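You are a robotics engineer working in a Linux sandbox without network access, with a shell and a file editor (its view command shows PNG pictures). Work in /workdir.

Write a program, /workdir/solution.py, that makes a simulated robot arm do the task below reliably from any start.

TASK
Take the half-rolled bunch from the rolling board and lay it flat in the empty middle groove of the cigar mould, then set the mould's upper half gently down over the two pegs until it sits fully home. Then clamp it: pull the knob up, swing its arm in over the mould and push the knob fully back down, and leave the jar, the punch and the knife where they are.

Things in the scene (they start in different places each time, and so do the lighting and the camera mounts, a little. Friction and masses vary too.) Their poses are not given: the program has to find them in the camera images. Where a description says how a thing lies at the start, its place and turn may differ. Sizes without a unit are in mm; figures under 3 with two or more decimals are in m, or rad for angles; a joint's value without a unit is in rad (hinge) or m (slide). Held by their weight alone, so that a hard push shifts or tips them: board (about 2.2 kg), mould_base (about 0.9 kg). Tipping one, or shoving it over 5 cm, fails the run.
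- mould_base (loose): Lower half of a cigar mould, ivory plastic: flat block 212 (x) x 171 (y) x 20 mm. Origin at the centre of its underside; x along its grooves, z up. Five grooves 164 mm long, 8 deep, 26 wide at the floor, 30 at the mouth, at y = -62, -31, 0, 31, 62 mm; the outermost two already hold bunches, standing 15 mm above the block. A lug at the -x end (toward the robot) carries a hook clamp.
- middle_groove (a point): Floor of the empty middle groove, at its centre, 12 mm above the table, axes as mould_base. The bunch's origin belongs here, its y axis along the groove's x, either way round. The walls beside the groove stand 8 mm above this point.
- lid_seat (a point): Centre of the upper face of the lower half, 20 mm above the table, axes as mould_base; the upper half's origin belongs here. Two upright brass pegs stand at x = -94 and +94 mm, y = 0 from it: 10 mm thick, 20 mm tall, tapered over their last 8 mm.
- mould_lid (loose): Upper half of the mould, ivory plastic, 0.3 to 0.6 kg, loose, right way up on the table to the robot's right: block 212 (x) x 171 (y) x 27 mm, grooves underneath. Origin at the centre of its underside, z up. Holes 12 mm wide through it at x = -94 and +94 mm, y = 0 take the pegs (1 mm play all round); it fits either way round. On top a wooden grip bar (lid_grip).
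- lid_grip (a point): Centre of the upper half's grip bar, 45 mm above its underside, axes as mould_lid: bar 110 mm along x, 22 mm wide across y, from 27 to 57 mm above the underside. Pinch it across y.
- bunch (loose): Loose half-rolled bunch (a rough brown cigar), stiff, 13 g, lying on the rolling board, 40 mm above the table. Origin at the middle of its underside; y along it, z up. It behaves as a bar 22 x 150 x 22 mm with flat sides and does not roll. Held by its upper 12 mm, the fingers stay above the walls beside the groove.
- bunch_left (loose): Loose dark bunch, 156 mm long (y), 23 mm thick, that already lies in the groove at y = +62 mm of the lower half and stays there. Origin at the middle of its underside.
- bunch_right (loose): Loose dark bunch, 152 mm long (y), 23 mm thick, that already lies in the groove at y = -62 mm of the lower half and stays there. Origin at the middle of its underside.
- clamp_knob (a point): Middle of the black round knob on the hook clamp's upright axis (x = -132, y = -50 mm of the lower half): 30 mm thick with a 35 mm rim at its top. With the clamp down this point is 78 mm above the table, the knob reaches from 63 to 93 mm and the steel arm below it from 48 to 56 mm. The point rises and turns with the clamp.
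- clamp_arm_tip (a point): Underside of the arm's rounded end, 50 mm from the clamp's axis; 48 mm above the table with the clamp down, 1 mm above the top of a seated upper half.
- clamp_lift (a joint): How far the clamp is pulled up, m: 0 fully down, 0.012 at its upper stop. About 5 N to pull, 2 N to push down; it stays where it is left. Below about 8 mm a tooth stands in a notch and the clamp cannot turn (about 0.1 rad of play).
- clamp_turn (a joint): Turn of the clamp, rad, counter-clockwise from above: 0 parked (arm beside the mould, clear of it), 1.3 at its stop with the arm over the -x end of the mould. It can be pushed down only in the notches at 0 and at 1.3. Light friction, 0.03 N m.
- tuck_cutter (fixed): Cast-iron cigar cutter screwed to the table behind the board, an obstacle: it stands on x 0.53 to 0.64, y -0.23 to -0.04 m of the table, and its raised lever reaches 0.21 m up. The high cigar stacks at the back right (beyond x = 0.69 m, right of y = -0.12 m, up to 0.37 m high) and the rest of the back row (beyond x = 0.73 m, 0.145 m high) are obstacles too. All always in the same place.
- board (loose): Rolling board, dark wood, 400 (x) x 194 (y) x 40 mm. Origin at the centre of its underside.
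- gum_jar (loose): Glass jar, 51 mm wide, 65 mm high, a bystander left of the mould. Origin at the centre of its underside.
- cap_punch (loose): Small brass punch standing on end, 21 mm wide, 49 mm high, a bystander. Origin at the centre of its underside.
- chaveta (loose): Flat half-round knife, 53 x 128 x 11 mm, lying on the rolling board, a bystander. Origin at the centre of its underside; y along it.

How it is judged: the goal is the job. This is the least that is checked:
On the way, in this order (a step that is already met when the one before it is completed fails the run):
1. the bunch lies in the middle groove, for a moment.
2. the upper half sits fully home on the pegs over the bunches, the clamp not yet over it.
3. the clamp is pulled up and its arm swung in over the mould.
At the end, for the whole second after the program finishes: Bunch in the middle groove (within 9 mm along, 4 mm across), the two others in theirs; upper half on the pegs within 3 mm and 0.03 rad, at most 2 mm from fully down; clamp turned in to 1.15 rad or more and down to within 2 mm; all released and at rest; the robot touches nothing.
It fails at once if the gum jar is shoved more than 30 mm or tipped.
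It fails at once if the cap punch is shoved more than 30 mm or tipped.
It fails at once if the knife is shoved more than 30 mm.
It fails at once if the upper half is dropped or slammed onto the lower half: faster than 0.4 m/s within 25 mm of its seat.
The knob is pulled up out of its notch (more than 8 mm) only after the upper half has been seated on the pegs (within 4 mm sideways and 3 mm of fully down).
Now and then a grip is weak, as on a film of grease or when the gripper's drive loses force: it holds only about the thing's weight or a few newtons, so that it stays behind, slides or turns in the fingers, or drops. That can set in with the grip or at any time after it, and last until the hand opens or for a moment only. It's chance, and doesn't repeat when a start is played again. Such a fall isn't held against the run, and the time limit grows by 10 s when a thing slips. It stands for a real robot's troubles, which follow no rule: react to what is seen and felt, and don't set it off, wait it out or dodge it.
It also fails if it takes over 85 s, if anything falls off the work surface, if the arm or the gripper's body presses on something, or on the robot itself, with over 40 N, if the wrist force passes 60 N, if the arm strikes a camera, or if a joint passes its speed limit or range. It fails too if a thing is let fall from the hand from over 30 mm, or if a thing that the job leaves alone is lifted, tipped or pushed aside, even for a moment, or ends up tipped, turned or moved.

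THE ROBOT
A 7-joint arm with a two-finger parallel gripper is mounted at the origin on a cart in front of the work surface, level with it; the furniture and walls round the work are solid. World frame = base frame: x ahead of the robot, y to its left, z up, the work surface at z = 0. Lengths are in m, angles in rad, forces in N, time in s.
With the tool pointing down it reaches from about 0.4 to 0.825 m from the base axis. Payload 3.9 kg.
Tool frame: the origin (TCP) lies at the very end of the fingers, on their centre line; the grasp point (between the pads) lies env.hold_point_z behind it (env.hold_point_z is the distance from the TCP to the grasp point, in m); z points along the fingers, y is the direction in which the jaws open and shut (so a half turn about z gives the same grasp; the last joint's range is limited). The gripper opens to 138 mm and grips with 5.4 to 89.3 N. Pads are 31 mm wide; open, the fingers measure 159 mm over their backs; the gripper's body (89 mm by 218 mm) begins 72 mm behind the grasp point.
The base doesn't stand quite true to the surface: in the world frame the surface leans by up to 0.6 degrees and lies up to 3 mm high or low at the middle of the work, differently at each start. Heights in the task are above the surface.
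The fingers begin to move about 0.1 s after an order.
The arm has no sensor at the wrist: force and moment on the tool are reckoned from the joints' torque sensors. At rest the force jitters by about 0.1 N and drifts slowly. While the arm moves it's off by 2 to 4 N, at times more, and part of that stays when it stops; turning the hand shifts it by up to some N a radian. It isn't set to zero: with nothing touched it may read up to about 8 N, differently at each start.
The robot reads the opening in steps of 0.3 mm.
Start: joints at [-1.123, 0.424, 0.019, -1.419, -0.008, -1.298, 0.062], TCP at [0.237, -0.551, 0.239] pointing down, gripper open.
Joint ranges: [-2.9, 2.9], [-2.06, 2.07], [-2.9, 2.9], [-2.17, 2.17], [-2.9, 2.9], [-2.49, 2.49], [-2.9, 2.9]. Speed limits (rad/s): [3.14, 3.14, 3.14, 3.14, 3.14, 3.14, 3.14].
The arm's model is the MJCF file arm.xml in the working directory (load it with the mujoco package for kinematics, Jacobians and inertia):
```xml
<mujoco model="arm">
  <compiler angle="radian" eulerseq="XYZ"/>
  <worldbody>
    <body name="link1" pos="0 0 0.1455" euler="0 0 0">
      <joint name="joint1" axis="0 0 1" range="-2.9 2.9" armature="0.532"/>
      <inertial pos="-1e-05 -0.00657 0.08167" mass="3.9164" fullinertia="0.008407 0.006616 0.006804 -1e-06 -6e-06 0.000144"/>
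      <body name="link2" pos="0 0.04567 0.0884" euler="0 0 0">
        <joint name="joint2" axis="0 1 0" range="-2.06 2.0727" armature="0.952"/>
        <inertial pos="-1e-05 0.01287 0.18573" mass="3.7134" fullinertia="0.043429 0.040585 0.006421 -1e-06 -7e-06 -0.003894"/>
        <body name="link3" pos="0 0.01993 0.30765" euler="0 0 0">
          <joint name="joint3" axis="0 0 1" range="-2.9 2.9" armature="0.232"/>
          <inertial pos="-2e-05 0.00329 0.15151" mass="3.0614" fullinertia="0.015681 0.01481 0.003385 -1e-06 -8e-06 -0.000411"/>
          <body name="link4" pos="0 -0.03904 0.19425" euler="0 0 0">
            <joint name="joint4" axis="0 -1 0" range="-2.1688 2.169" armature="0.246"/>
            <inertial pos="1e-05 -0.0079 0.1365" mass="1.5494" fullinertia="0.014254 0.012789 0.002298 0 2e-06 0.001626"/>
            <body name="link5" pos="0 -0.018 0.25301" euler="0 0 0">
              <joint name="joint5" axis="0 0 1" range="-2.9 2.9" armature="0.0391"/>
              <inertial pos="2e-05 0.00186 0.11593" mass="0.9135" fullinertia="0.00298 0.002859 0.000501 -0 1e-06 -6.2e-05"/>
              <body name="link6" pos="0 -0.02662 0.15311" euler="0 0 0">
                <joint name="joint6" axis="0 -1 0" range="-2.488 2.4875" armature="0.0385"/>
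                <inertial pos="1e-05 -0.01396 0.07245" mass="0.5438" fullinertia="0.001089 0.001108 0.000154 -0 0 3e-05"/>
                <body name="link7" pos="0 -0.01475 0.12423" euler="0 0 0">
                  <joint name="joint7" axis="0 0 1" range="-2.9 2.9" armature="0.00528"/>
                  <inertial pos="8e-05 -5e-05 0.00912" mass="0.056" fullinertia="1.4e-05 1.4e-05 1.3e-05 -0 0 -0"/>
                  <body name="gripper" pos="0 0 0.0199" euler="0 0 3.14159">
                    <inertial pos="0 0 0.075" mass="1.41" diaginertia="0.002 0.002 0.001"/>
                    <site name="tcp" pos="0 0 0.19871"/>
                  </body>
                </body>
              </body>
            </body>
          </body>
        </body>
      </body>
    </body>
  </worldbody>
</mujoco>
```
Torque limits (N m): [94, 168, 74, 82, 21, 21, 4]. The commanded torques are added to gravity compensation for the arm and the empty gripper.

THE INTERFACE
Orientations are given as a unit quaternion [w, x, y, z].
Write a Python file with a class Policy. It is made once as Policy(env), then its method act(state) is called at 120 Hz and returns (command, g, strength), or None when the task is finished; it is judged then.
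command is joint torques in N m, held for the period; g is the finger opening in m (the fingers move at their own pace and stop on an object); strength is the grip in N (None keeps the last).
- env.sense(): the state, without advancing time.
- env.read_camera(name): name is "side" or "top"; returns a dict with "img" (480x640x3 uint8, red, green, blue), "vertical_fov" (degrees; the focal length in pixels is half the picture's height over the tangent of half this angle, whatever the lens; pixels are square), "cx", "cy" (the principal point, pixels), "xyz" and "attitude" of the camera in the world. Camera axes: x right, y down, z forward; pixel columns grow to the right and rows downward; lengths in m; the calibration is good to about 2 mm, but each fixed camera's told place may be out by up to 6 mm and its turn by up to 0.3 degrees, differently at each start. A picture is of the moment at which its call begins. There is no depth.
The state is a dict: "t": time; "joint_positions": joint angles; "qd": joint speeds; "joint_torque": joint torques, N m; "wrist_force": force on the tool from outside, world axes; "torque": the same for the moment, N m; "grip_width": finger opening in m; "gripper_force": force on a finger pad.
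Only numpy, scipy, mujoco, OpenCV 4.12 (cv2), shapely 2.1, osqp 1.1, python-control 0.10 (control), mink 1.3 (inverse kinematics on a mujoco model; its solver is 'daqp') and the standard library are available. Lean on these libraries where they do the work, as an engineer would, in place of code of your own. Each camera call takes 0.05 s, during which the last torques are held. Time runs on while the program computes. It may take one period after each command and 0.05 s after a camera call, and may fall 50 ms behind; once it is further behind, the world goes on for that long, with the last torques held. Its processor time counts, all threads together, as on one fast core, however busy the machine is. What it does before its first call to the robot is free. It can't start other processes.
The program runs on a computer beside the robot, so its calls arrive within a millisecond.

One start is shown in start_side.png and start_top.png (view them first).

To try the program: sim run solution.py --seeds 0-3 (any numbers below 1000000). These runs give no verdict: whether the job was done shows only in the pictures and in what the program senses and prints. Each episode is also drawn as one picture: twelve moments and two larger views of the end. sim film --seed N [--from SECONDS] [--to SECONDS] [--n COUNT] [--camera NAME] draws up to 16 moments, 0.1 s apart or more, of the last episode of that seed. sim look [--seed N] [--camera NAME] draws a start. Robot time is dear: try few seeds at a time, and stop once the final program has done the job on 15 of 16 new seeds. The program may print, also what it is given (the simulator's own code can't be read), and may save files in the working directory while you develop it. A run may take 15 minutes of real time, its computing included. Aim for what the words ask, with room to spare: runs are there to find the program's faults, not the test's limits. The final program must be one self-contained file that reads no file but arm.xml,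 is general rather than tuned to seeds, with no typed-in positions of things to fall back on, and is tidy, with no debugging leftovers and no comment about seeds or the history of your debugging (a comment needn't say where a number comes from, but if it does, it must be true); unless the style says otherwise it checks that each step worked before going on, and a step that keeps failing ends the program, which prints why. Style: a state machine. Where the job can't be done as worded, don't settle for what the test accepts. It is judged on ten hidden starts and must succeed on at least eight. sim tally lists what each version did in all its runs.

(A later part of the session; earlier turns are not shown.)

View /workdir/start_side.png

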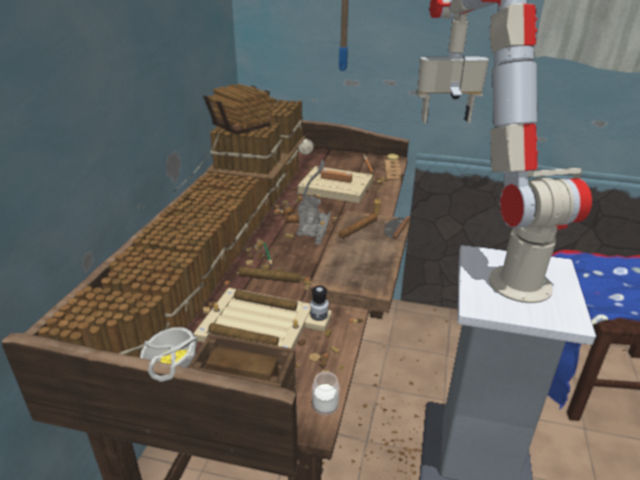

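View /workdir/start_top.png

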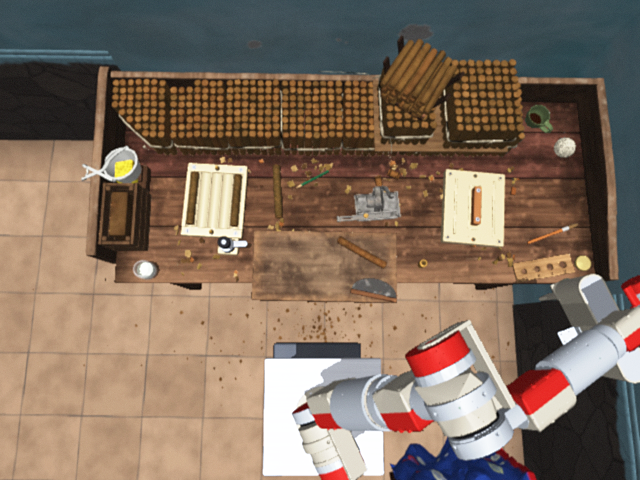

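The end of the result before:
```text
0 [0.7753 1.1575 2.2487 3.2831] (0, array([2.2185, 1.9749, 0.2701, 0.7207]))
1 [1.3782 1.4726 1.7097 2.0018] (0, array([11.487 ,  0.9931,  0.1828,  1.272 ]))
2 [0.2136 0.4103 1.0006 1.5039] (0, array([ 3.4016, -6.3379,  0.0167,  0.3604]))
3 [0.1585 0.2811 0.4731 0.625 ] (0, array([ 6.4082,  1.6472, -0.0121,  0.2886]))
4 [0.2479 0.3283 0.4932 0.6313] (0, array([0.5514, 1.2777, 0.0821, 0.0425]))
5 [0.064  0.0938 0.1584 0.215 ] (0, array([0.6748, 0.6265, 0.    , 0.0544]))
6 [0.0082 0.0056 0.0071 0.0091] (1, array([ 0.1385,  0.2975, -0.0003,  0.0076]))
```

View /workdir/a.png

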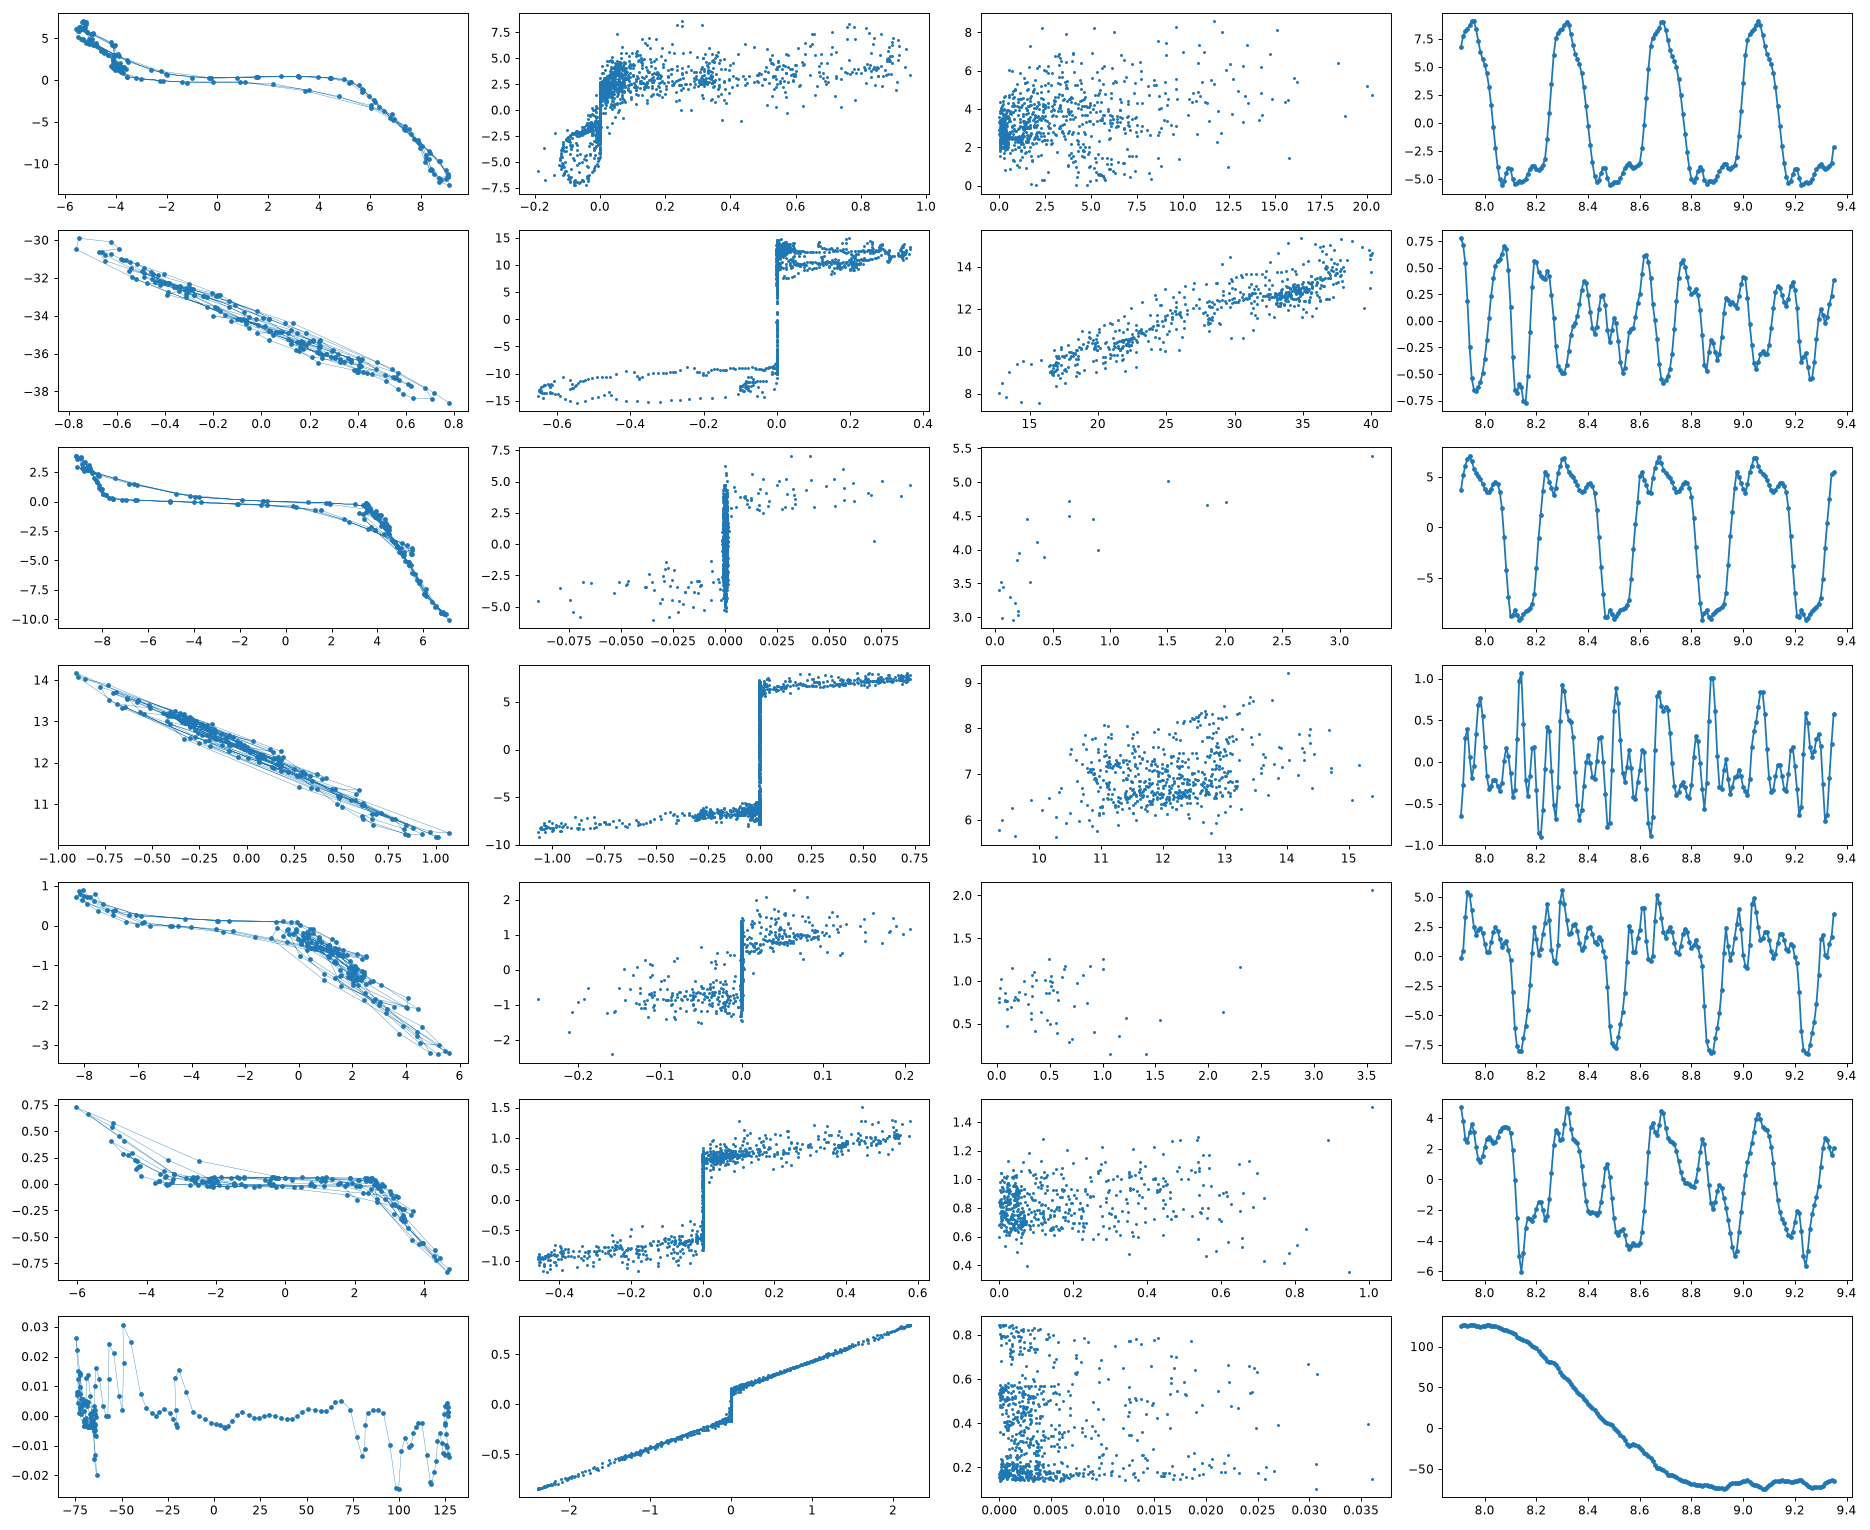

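```bash
cd /workdir; cat > p_arm.py <<'E'
import mujoco
import numpy as np
from scipy.spatial.transform import Rotation

DT = 1 / 120
GRAVITY = 9.81


def rot_z(yaw):
    c, s = np.cos(yaw), np.sin(yaw)
    return np.array([[c, -s, 0], [s, c, 0], [0, 0, 1]])


def tool_down(yaw):
    """Tool orientation with the fingers pointing down and the pads' faces along `yaw`."""
    return rot_z(yaw) * [1, -1, -1]


class Arm:
    """Kinematics and a joint servo for geared joints with friction, flex and play.

    Angles are read at the links and speeds at the motors, so the servo keeps an
    estimate of each joint's twist (link minus motor) and steers the motor to the
    side of the play from which it has to push.
    """

    PLAY = np.array([4.7, 5.0, 6.3, 4.0, 3.4, 3.2, 4.5]) * 1e-3
    STIFFNESS = np.array([3500, 5200, 2500, 2100, 620, 450, 120])
    DRY_FRICTION = np.array([1.9, 6.0, 2.9, 3.9, 0.5, 0.62, 0.13])
    LOAD_FRICTION = 0.18
    VISCOUS_FRICTION = np.array([2.0, 2.0, 1.7, 1.65, 0.6, 0.6, 0.27])
    SPEED_SCALE = np.array([1.008, 1.006, 1.015, 1.015, 1.03, 1.03, 1.12])
    TORQUE_LIMIT = np.array([94, 168, 74, 82, 21, 21, 4])
    FLOATING = np.array([1, 0, 0, 0, 0, 1, 1], bool)  # joints that gravity does not preload
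    LAM=30; KD=.7; KI=6; W0=.012; TD=.12; BAND=np.array([2,2,2,2,2,4,4])*1e-3; LEAK=8

    def __init__(self):
        self.model = mujoco.MjModel.from_xml_path("arm.xml")
        self.data = mujoco.MjData(self.model)
        self.rotor = self.model.dof_armature.copy()
        self.model.dof_armature[:] = 0
        self.model.opt.disableflags |= mujoco.mjtDisableBit.mjDSBL_CONSTRAINT
        self.payload = 0.0

    def start(self, state):
        self.q = state["joint_positions"].copy()
        self.q_ref = self.q.copy()
        self.qd, self.v_ref, self.twist, self.integral, self.error, self.error_rate = np.zeros((6, 7))
        load = self.link_torque(self.q, self.qd, self.qd)
        self.twist = np.where(self.FLOATING, 0, -np.sign(load) * self.PLAY - load / self.STIFFNESS)
        self.target = self.tool(self.q)[:2]

    def tool(self, q):
        """Position, orientation and Jacobian of the TCP."""
        self.data.qpos[:] = q
        mujoco.mj_kinematics(self.model, self.data)
        mujoco.mj_comPos(self.model, self.data)
        jac = np.zeros((6, 7))
        mujoco.mj_jacSite(self.model, self.data, jac[:3], jac[3:], 0)
        return self.data.site_xpos[0].copy(), self.data.site_xmat[0].reshape(3, 3).copy(), jac

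    def solve(self, pos, rot, q, steps):
        """Newton steps of inverse kinematics from `q`, with the third joint kept still."""
        for _ in range(steps):
            p, r, jac = self.tool(q)
            miss = np.r_[pos - p, Rotation.from_matrix(rot @ r.T).as_rotvec(), 0]
            q = q + np.linalg.solve(np.vstack([jac, np.eye(7)[2]]), miss)
        return q

    def link_torque(self, q, v, a):
        jac = self.tool(q)[2]
        self.data.qvel[:], self.data.qacc[:] = v, a
        mujoco.mj_inverse(self.model, self.data)
        return self.data.qfrc_inverse + self.payload * jac[:3].T @ (jac[:3] @ a + [0, 0, GRAVITY])

    def torque(self, state):
        """One servo period toward self.target."""
        q, qd = state["joint_positions"], state["qd"] * self.SPEED_SCALE
        q_ref = self.solve(*self.target, self.q_ref, 2)
        v_ref = (q_ref - self.q_ref) / DT
        a_ref = np.clip((v_ref - self.v_ref) / DT, -8, 8)
        error = q_ref - q
        self.error_rate += 0.3 * ((error - self.error) / DT - self.error_rate)
        load = self.link_torque(q_ref, v_ref, a_ref)
        self.data.qvel[:] = 0
        mujoco.mj_forward(self.model, self.data)
        feedforward = load - self.data.qfrc_bias + self.rotor * a_ref

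        push = np.where(self.FLOATING, (error + self.TD * self.error_rate) / self.BAND, 0)
        side = np.clip(push + load / (0.15 * self.DRY_FRICTION), -1, 1)
        twist_ref = -side * self.PLAY - load / self.STIFFNESS
        self.twist += q - self.q - (qd + self.qd) * DT / 2
        reach = self.PLAY + abs(load) / self.STIFFNESS
        likely = np.where(self.FLOATING, np.clip(self.twist, -reach, reach), twist_ref)
        self.twist += self.LEAK * DT * (likely - self.twist)

        speed = v_ref + np.clip(self.LAM * (error + self.twist - twist_ref), -0.5, 0.5)
        friction = self.DRY_FRICTION + self.LOAD_FRICTION * abs(load)
        feedback = self.KD * self.rotor / DT * (speed - qd)
        self.integral = np.clip(self.integral + self.KI * DT * feedback, -0.6 * friction, 0.6 * friction)
        tau = (feedforward + feedback + self.integral + self.VISCOUS_FRICTION * speed
               + 0.85 * friction * np.tanh(speed / self.W0))
        self.q, self.qd, self.q_ref, self.v_ref, self.error = q.copy(), qd, q_ref, v_ref, error
        self.rest_torque = feedforward
        return np.clip(tau, -self.TORQUE_LIMIT, self.TORQUE_LIMIT)
E
cat > probe2.py <<'E'
import pickle
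class Policy:
    def __init__(s, env):
        s.env=env; s.arm=Arm(); s.gen=None; s.log=[]; s.shots=[]; s.g=.138; s.rest=False
    def move(s,p,yaw,T):
        p0,R0=s.arm.target; rv=Rotation.from_matrix(tool_down(yaw)@R0.T).as_rotvec(); n=int(T/DT)
        for i in range(1,n+1):
            u=i/n; u=u**3*(10-15*u+6*u*u)
            s.arm.target=(p0+(np.array(p)-p0)*u,Rotation.from_rotvec(rv*u).as_matrix()@R0); yield
    def run(s):
        for p,y,T,g in [((.44,-.1,.2),0,1.5,.06),((.45,.05,.1),1.4,1.3,.06),((.56,.3,.16),0,1.5,.06),((.56,.3,.08),0,1.5,.06),((.56,.3,.07),0,1.,.06),((.562,.302,.07),0,.5,.06)]:
            s.g=g
            yield from s.move(p,y,T)
            for i in range(70): yield
            s.rest=True; yield
            if s.env: s.shots.append(dict(st=s.st,top=s.env.read_camera('top'),side=s.env.read_camera('side')))
            yield
            s.rest=False
        if s.env: pickle.dump((s.log,s.shots),open('data/probe2.pkl','wb'))
    def act(s, st):
        s.st=st
        if s.gen is None: s.arm.start(st); s.gen=s.run()
        try: next(s.gen)
        except StopIteration: return None
        tau=s.arm.torque(st); a=s.arm
        if s.rest: tau=a.rest_torque
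        s.log.append(np.r_[st['t'],a.error,a.twist,tau,a.tool(a.q)[0]-a.target[0],st['wrist_force'],a.q,a.qd])
        return tau,s.g,20
E
cat > loc.py <<'E'
import sys
exec(open('p_arm.py').read()+open('probe2.py').read())
import matplotlib.pyplot as plt
def simulate(fs=1,lf=.01,seed=0):
    rng=np.random.default_rng(seed)
    m=mujoco.MjModel.from_xml_path('arm.xml');d=mujoco.MjData(m);I=m.dof_armature.copy();m.dof_armature[:]=0;N=12;h=DT/N;m.opt.timestep=h
    d2=mujoco.MjData(m)
    th=np.array([-1.123, 0.424, 0.019, -1.419, -0.008, -1.298, 0.062]);w=np.zeros(7);d.qpos[:]=th+[.002,.0109,.0068,-.01,.0047,0,0]
    b=Arm.PLAY*rng.uniform(.93,1.07,7);K=Arm.STIFFNESS;m.dof_frictionloss[:]=lf*Arm.DRY_FRICTION
    P=Policy(None);t=0;old=np.zeros(7)
    while 1:
        r=P.act(dict(t=t,joint_positions=d.qpos+rng.normal(0,5e-5,7),qd=w/Arm.SPEED_SCALE*1.003+rng.normal(0,8e-4,7),wrist_force=np.zeros(3)))
        if r is None: break
        d2.qpos[:]=d.qpos;mujoco.mj_forward(m,d2)
        for i in range(N):
            s=d.qpos-th;z=s-np.clip(s,-b,b);T=-K*z-(z!=0)*K*.003*(d.qvel-w)
            d.qfrc_applied[:]=T;mujoco.mj_step(m,d)
            w=w+h*((r[0] if i>3 else old)+d2.qfrc_bias-T-Arm.VISCOUS_FRICTION*w)/I
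            f=fs*(Arm.DRY_FRICTION*1.05+.19*abs(T))*h/I;w=w-np.clip(w,-f,f);th=th+h*w
        t+=DT;old=r[0]
    return np.array(P.log)
def plot(L):
    f,a=plt.subplots(8,3,figsize=(20,16));t=L[:,0]
    for j in range(7):
        a[j,0].plot(t,L[:,1+j]*1e3);a[j,1].plot(t,L[:,8+j]*1e3);a[j,2].plot(t,L[:,15+j])
    a[7,0].plot(t,L[:,22:25]*1e3);a[7,0].set_ylim(-4,4);a[7,1].plot(t,L[:,25:28])
    for x in a.flat:x.grid()
    plt.tight_layout();plt.savefig('a.png',dpi=85)
if __name__=='__main__':
    plot(np.array(pickle.load(open('data/probe2.pkl','rb'))[0]) if len(sys.argv)>1 else simulate())
E
time python loc.py
```

View /workdir/a.png

```text

real	0m3.216s
user	0m3.546s
sys	0m0.128s
```

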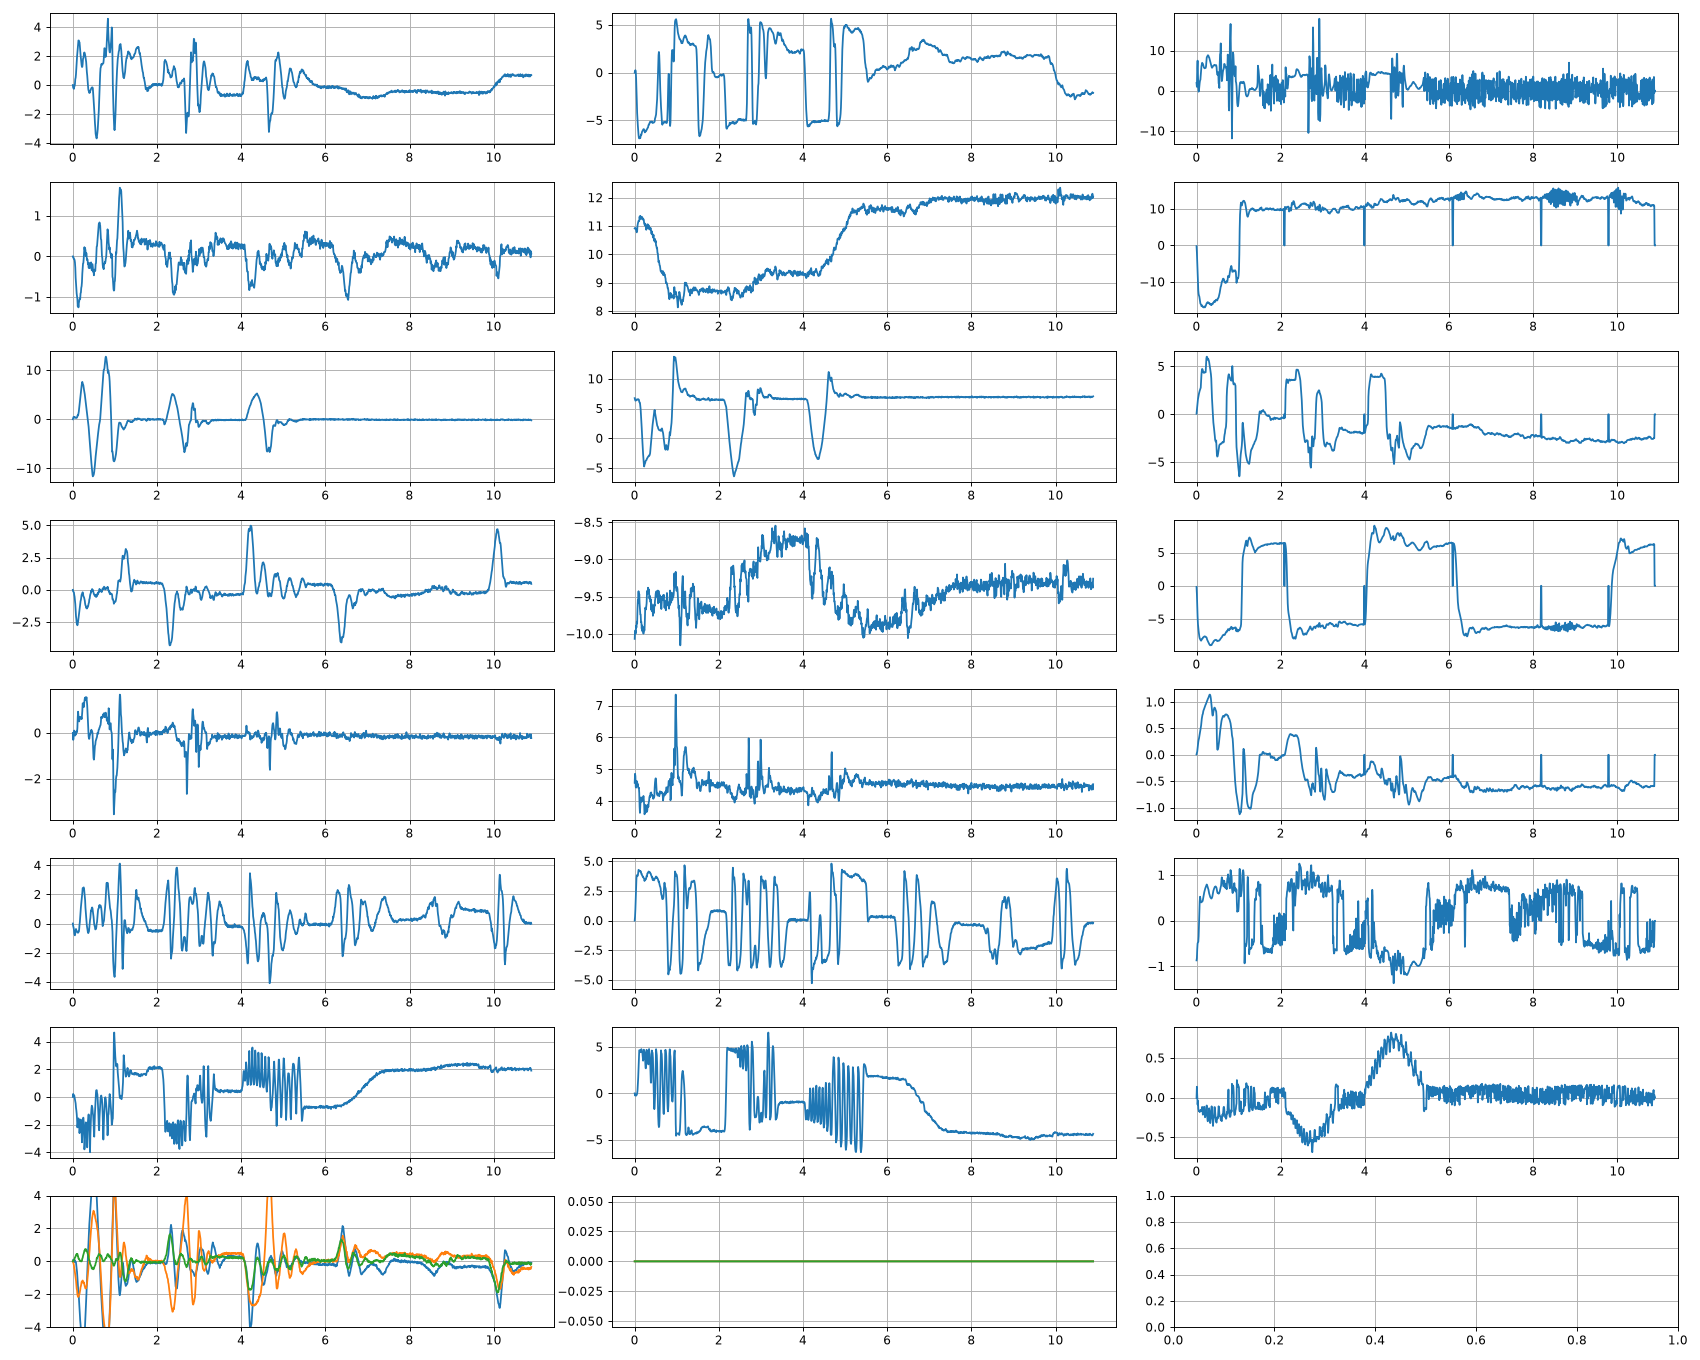

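```bash
cd /workdir; sed -i 's/for p,y,T,g in .*/for p,y,T,g in [((.5,-.38,.16),-.6,1.2,.06),((.44,-.1,.2),0,1.2,.06),((.44,.05,.09),.1,1.1,.06),((.44,.1,.1),1.4,1.2,.06),((.56,.3,.16),1.,1.3,.06),((.56,.3,.08),0,1.3,.06),((.56,.3,.07),0,.8,.06)]:/' probe2.py; cat p_arm.py probe2.py > t.py; sim run t.py --seeds 1; python loc.py r
cat > v5.py <<'E'
exec(open('p_arm.py').read())
import pickle,cv2
A=Arm();S=pickle.load(open('data/probe2.pkl','rb'))[1]
rows=[]
for c in('top','side'):
  for ks in([0,1,2],[3,4,5]):
    r=[]
    for k in ks:
        s=S[k];C=s[c];p,R,_=A.tool(s['st']['joint_positions']);p=p-R[:,2]*.11
        x=Rotation.from_quat(C['attitude'],scalar_first=True).as_matrix().T@(p-C['xyz']);f=240/np.tan(np.radians(C['vertical_fov']/2))
        u,v=(x[:2]/x[2]*f+[C['cx'],C['cy']]).astype(int)
        r.append(cv2.resize(C['img'][v-55:v+55,u-70:u+70,::-1],None,fx=4,fy=4,interpolation=cv2.INTER_CUBIC))
    rows.append(np.hstack(r))
cv2.imwrite('b.png',np.vstack(rows))
E
python v5.py
```

View /workdir/a.png

View /workdir/b.png

```text
seed 1: ran (14.3 s)
  peaks (forces smoothed over 0.04 s; joint_speed as a share of its limit): {'wrist_N': 4.97, 'joint_speed': 0.64}
seed 1 drawn, picture: /workdir/pics/film_10_1.png
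1 run
```

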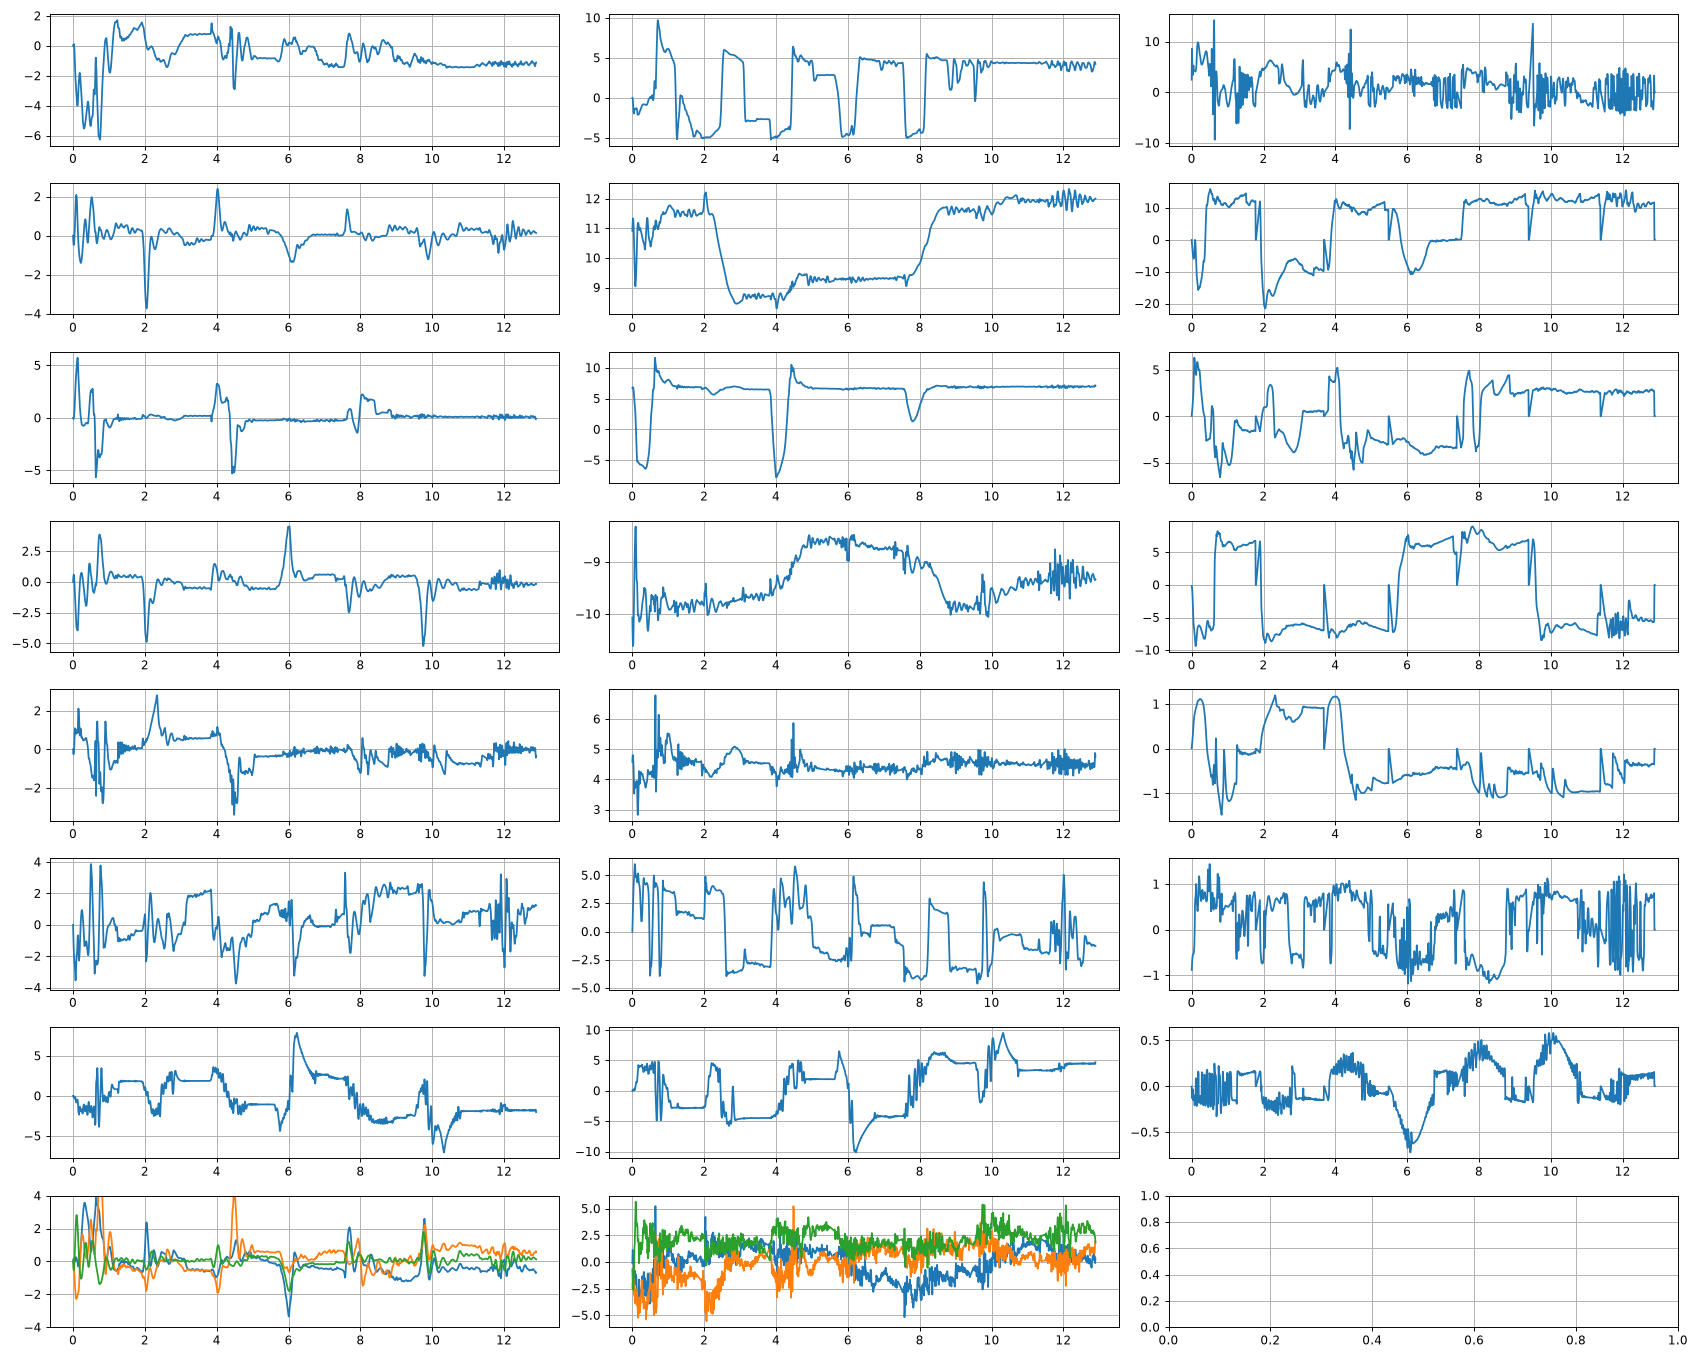

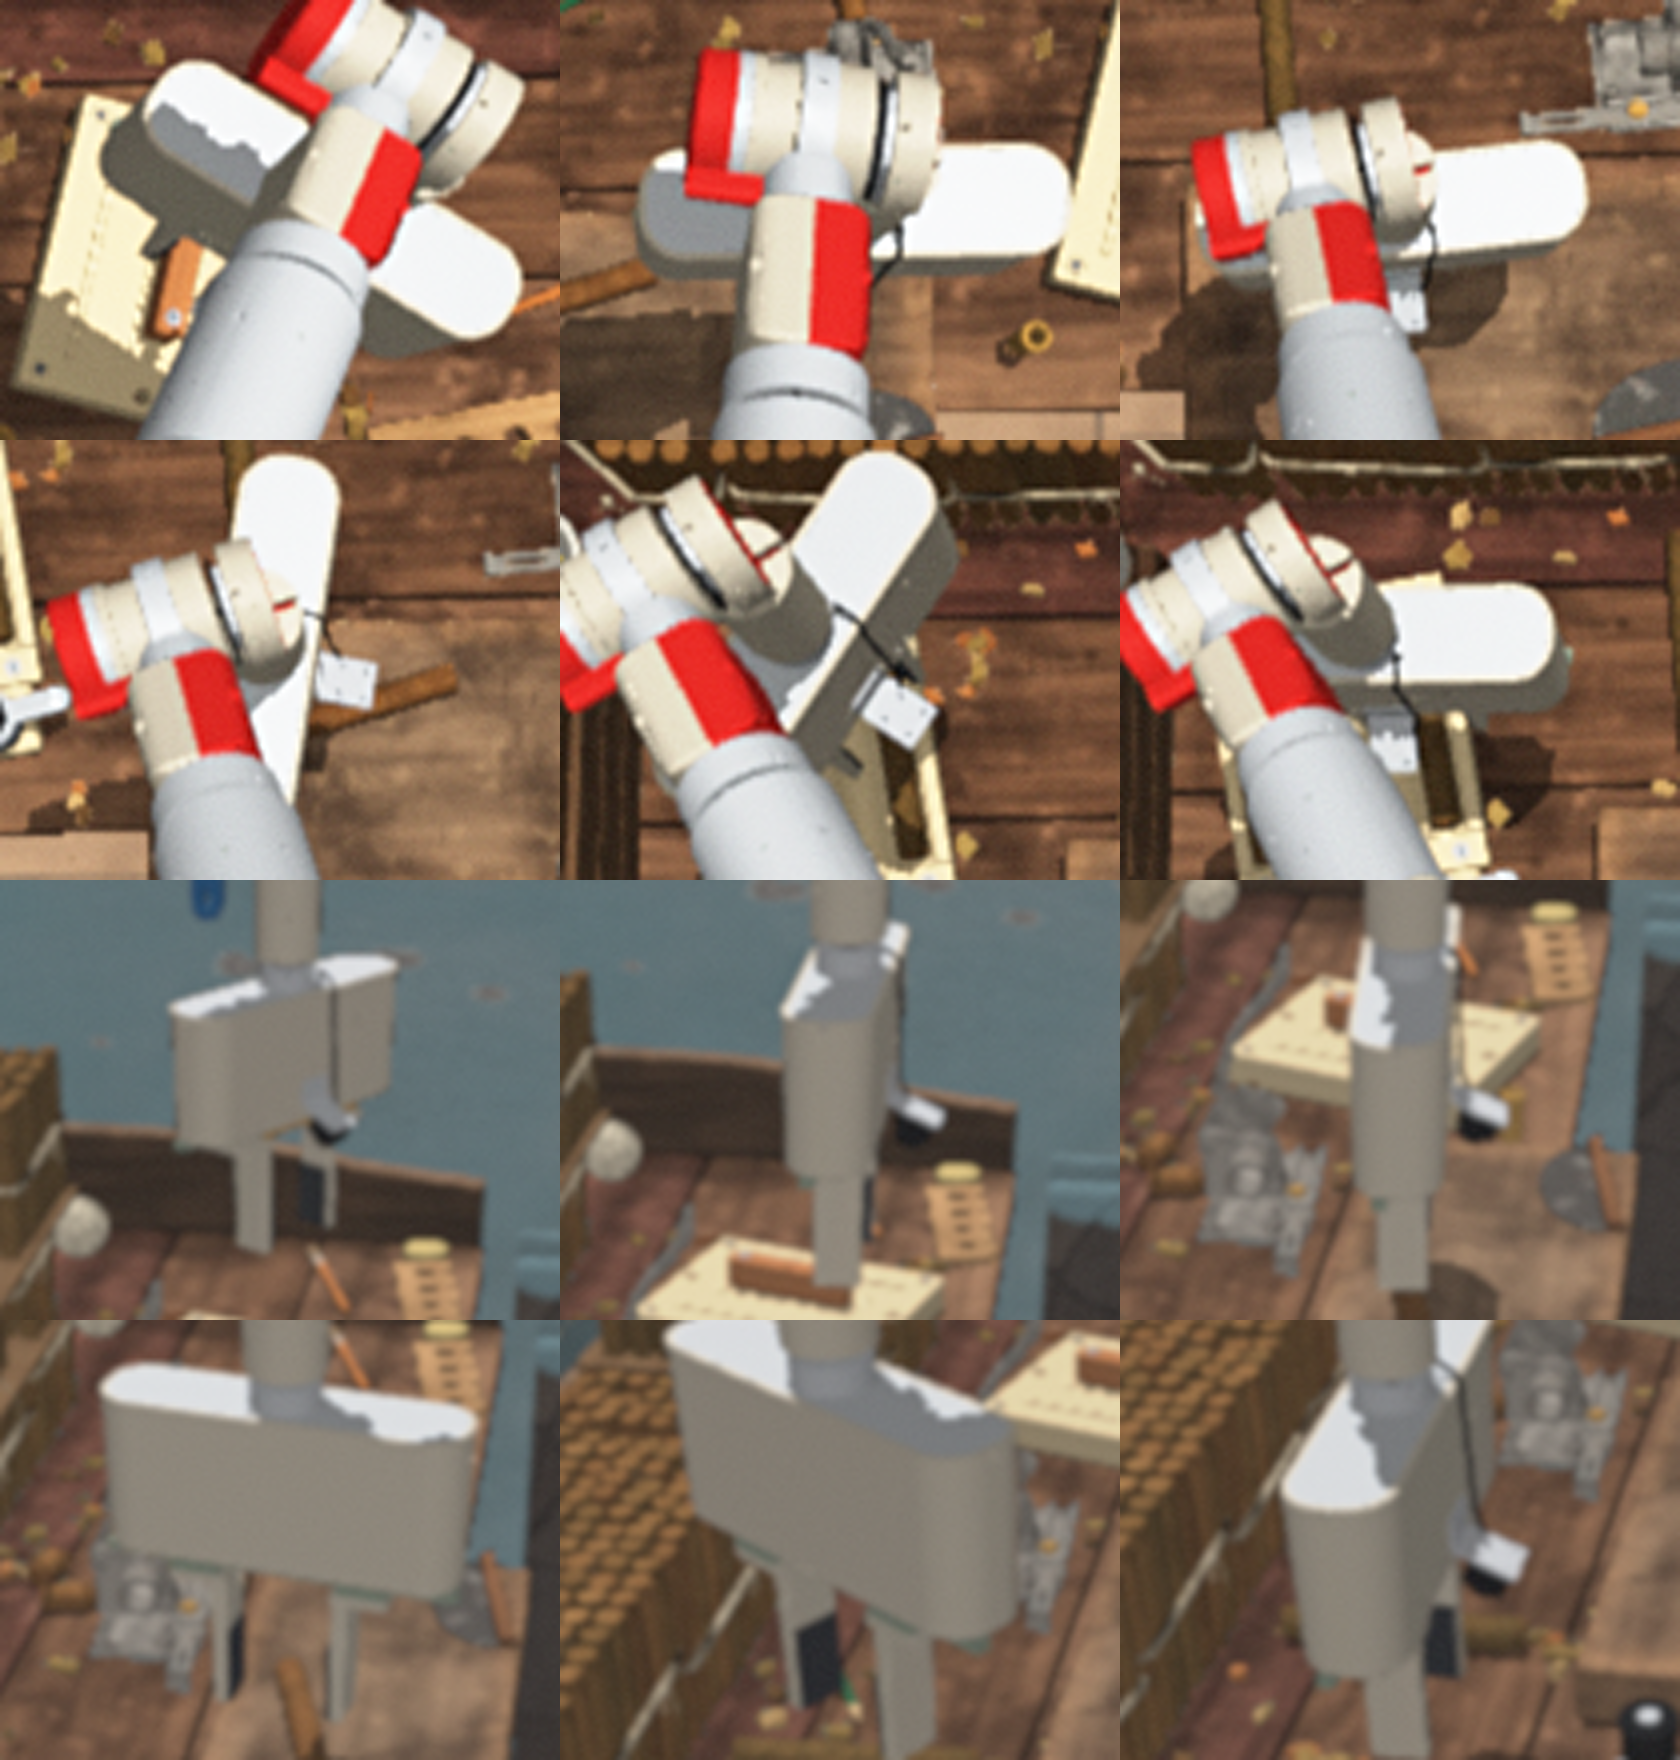

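```bash
cd /workdir; cat > v6.py <<'E'
# lens distortion from static scene features seen across starts, and zooms
import pickle,glob,cv2,numpy as np,os
from scipy.optimize import least_squares
from scipy.spatial.transform import Rotation
D=[pickle.load(open(f,'rb')) for f in sorted(glob.glob('data/g_*.pkl'),key=os.path.getmtime)]
for c in('top','side'):
    G=[cv2.cvtColor(np.mean([x['img'] for x in d[c]],0).astype(np.float32),cv2.COLOR_RGB2GRAY) for d in D]
    C=D[0][c][0];f=240/np.tan(np.radians(C['vertical_fov']/2));cc=np.array([C['cx'],C['cy']])
    out=[]
    for k in(0,-.1):
        out.append(cv2.undistort(C['img'][...,::-1].copy(),np.array([[f,0,cc[0]],[0,f,cc[1]],[0,0,1]]),np.array([k,0,0,0.])))
    lsd=cv2.createLineSegmentDetector();lines=[]
    for g in G:
        for l in lsd.detect(cv2.GaussianBlur(g,(0,0),.7).astype(np.uint8))[0][:,0]:
            a,b=l[:2],l[2:];n=np.linalg.norm(b-a)
            if n<70: continue
            t=(b-a)/n;nn=np.array([-t[1],t[0]]);P=a+np.arange(4,n-4)[:,None]*t;o=np.arange(-3,3.01,.25)
            X=(P[:,None]+o[:,None]*nn).astype(np.float32);I=cv2.remap(g,X[...,0],X[...,1],cv2.INTER_CUBIC);gr=np.gradient(I,axis=1);gr*=np.sign(gr.sum());w=np.clip(gr-.4*gr.max(1,keepdims=True),1e-9,None)
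            lines.append(P+((w@o)/w.sum(1))[:,None]*nn)
    def res(k):
        r=[]
        for L in lines:
            x=(L-cc)/f;u=x.copy()
            for i in range(8): r2=(u*u).sum(1,keepdims=True);u=x/(1+k[0]*r2+(k[1]*r2*r2 if len(k)>1 else 0))
            sc=np.linalg.norm(x[0]-x[-1])/np.linalg.norm(u[0]-u[-1])
            u=u-u.mean(0);t=u[-1]-u[0];t/=np.linalg.norm(t);a=u@t;b=u@[-t[1],t[0]];r.append((b-a*(a@b)/(a@a))*f*sc)
        return np.concatenate(r)
    for k0 in([0],[0,0]):
        s=least_squares(res,k0,loss='cauchy',f_scale=.15);print(c,len(lines),s.x,np.median(abs(s.fun)),np.median(abs(res([0]))))
cv2.imwrite('a.png',np.vstack([np.hstack([cv2.resize(d['top'][0]['img'][150:280,160:275,::-1],None,fx=4,fy=4,interpolation=cv2.INTER_NEAREST) for d in D[i:i+4]]) for i in(0,4)]+[np.hstack([cv2.resize(d['side'][0]['img'][270:380,185:369,::-1],None,fx=2.5,fy=2.5,interpolation=cv2.INTER_CUBIC) for d in D[i:i+4]]) for i in(0,4)]))
E
python v6.py
```

View /workdir/a.png

```text
top 210 [0.0052379] 0.12996604548295693 0.12996043122010084
top 210 [ 0.028677   -0.03539824] 0.12942720303516064 0.12996043122010084
side 163 [-0.00239158] 0.10705644586447921 0.10722224542201256
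side 163 [ 0.08531695 -0.1092245 ] 0.10737267161213522 0.10722224542201256
```

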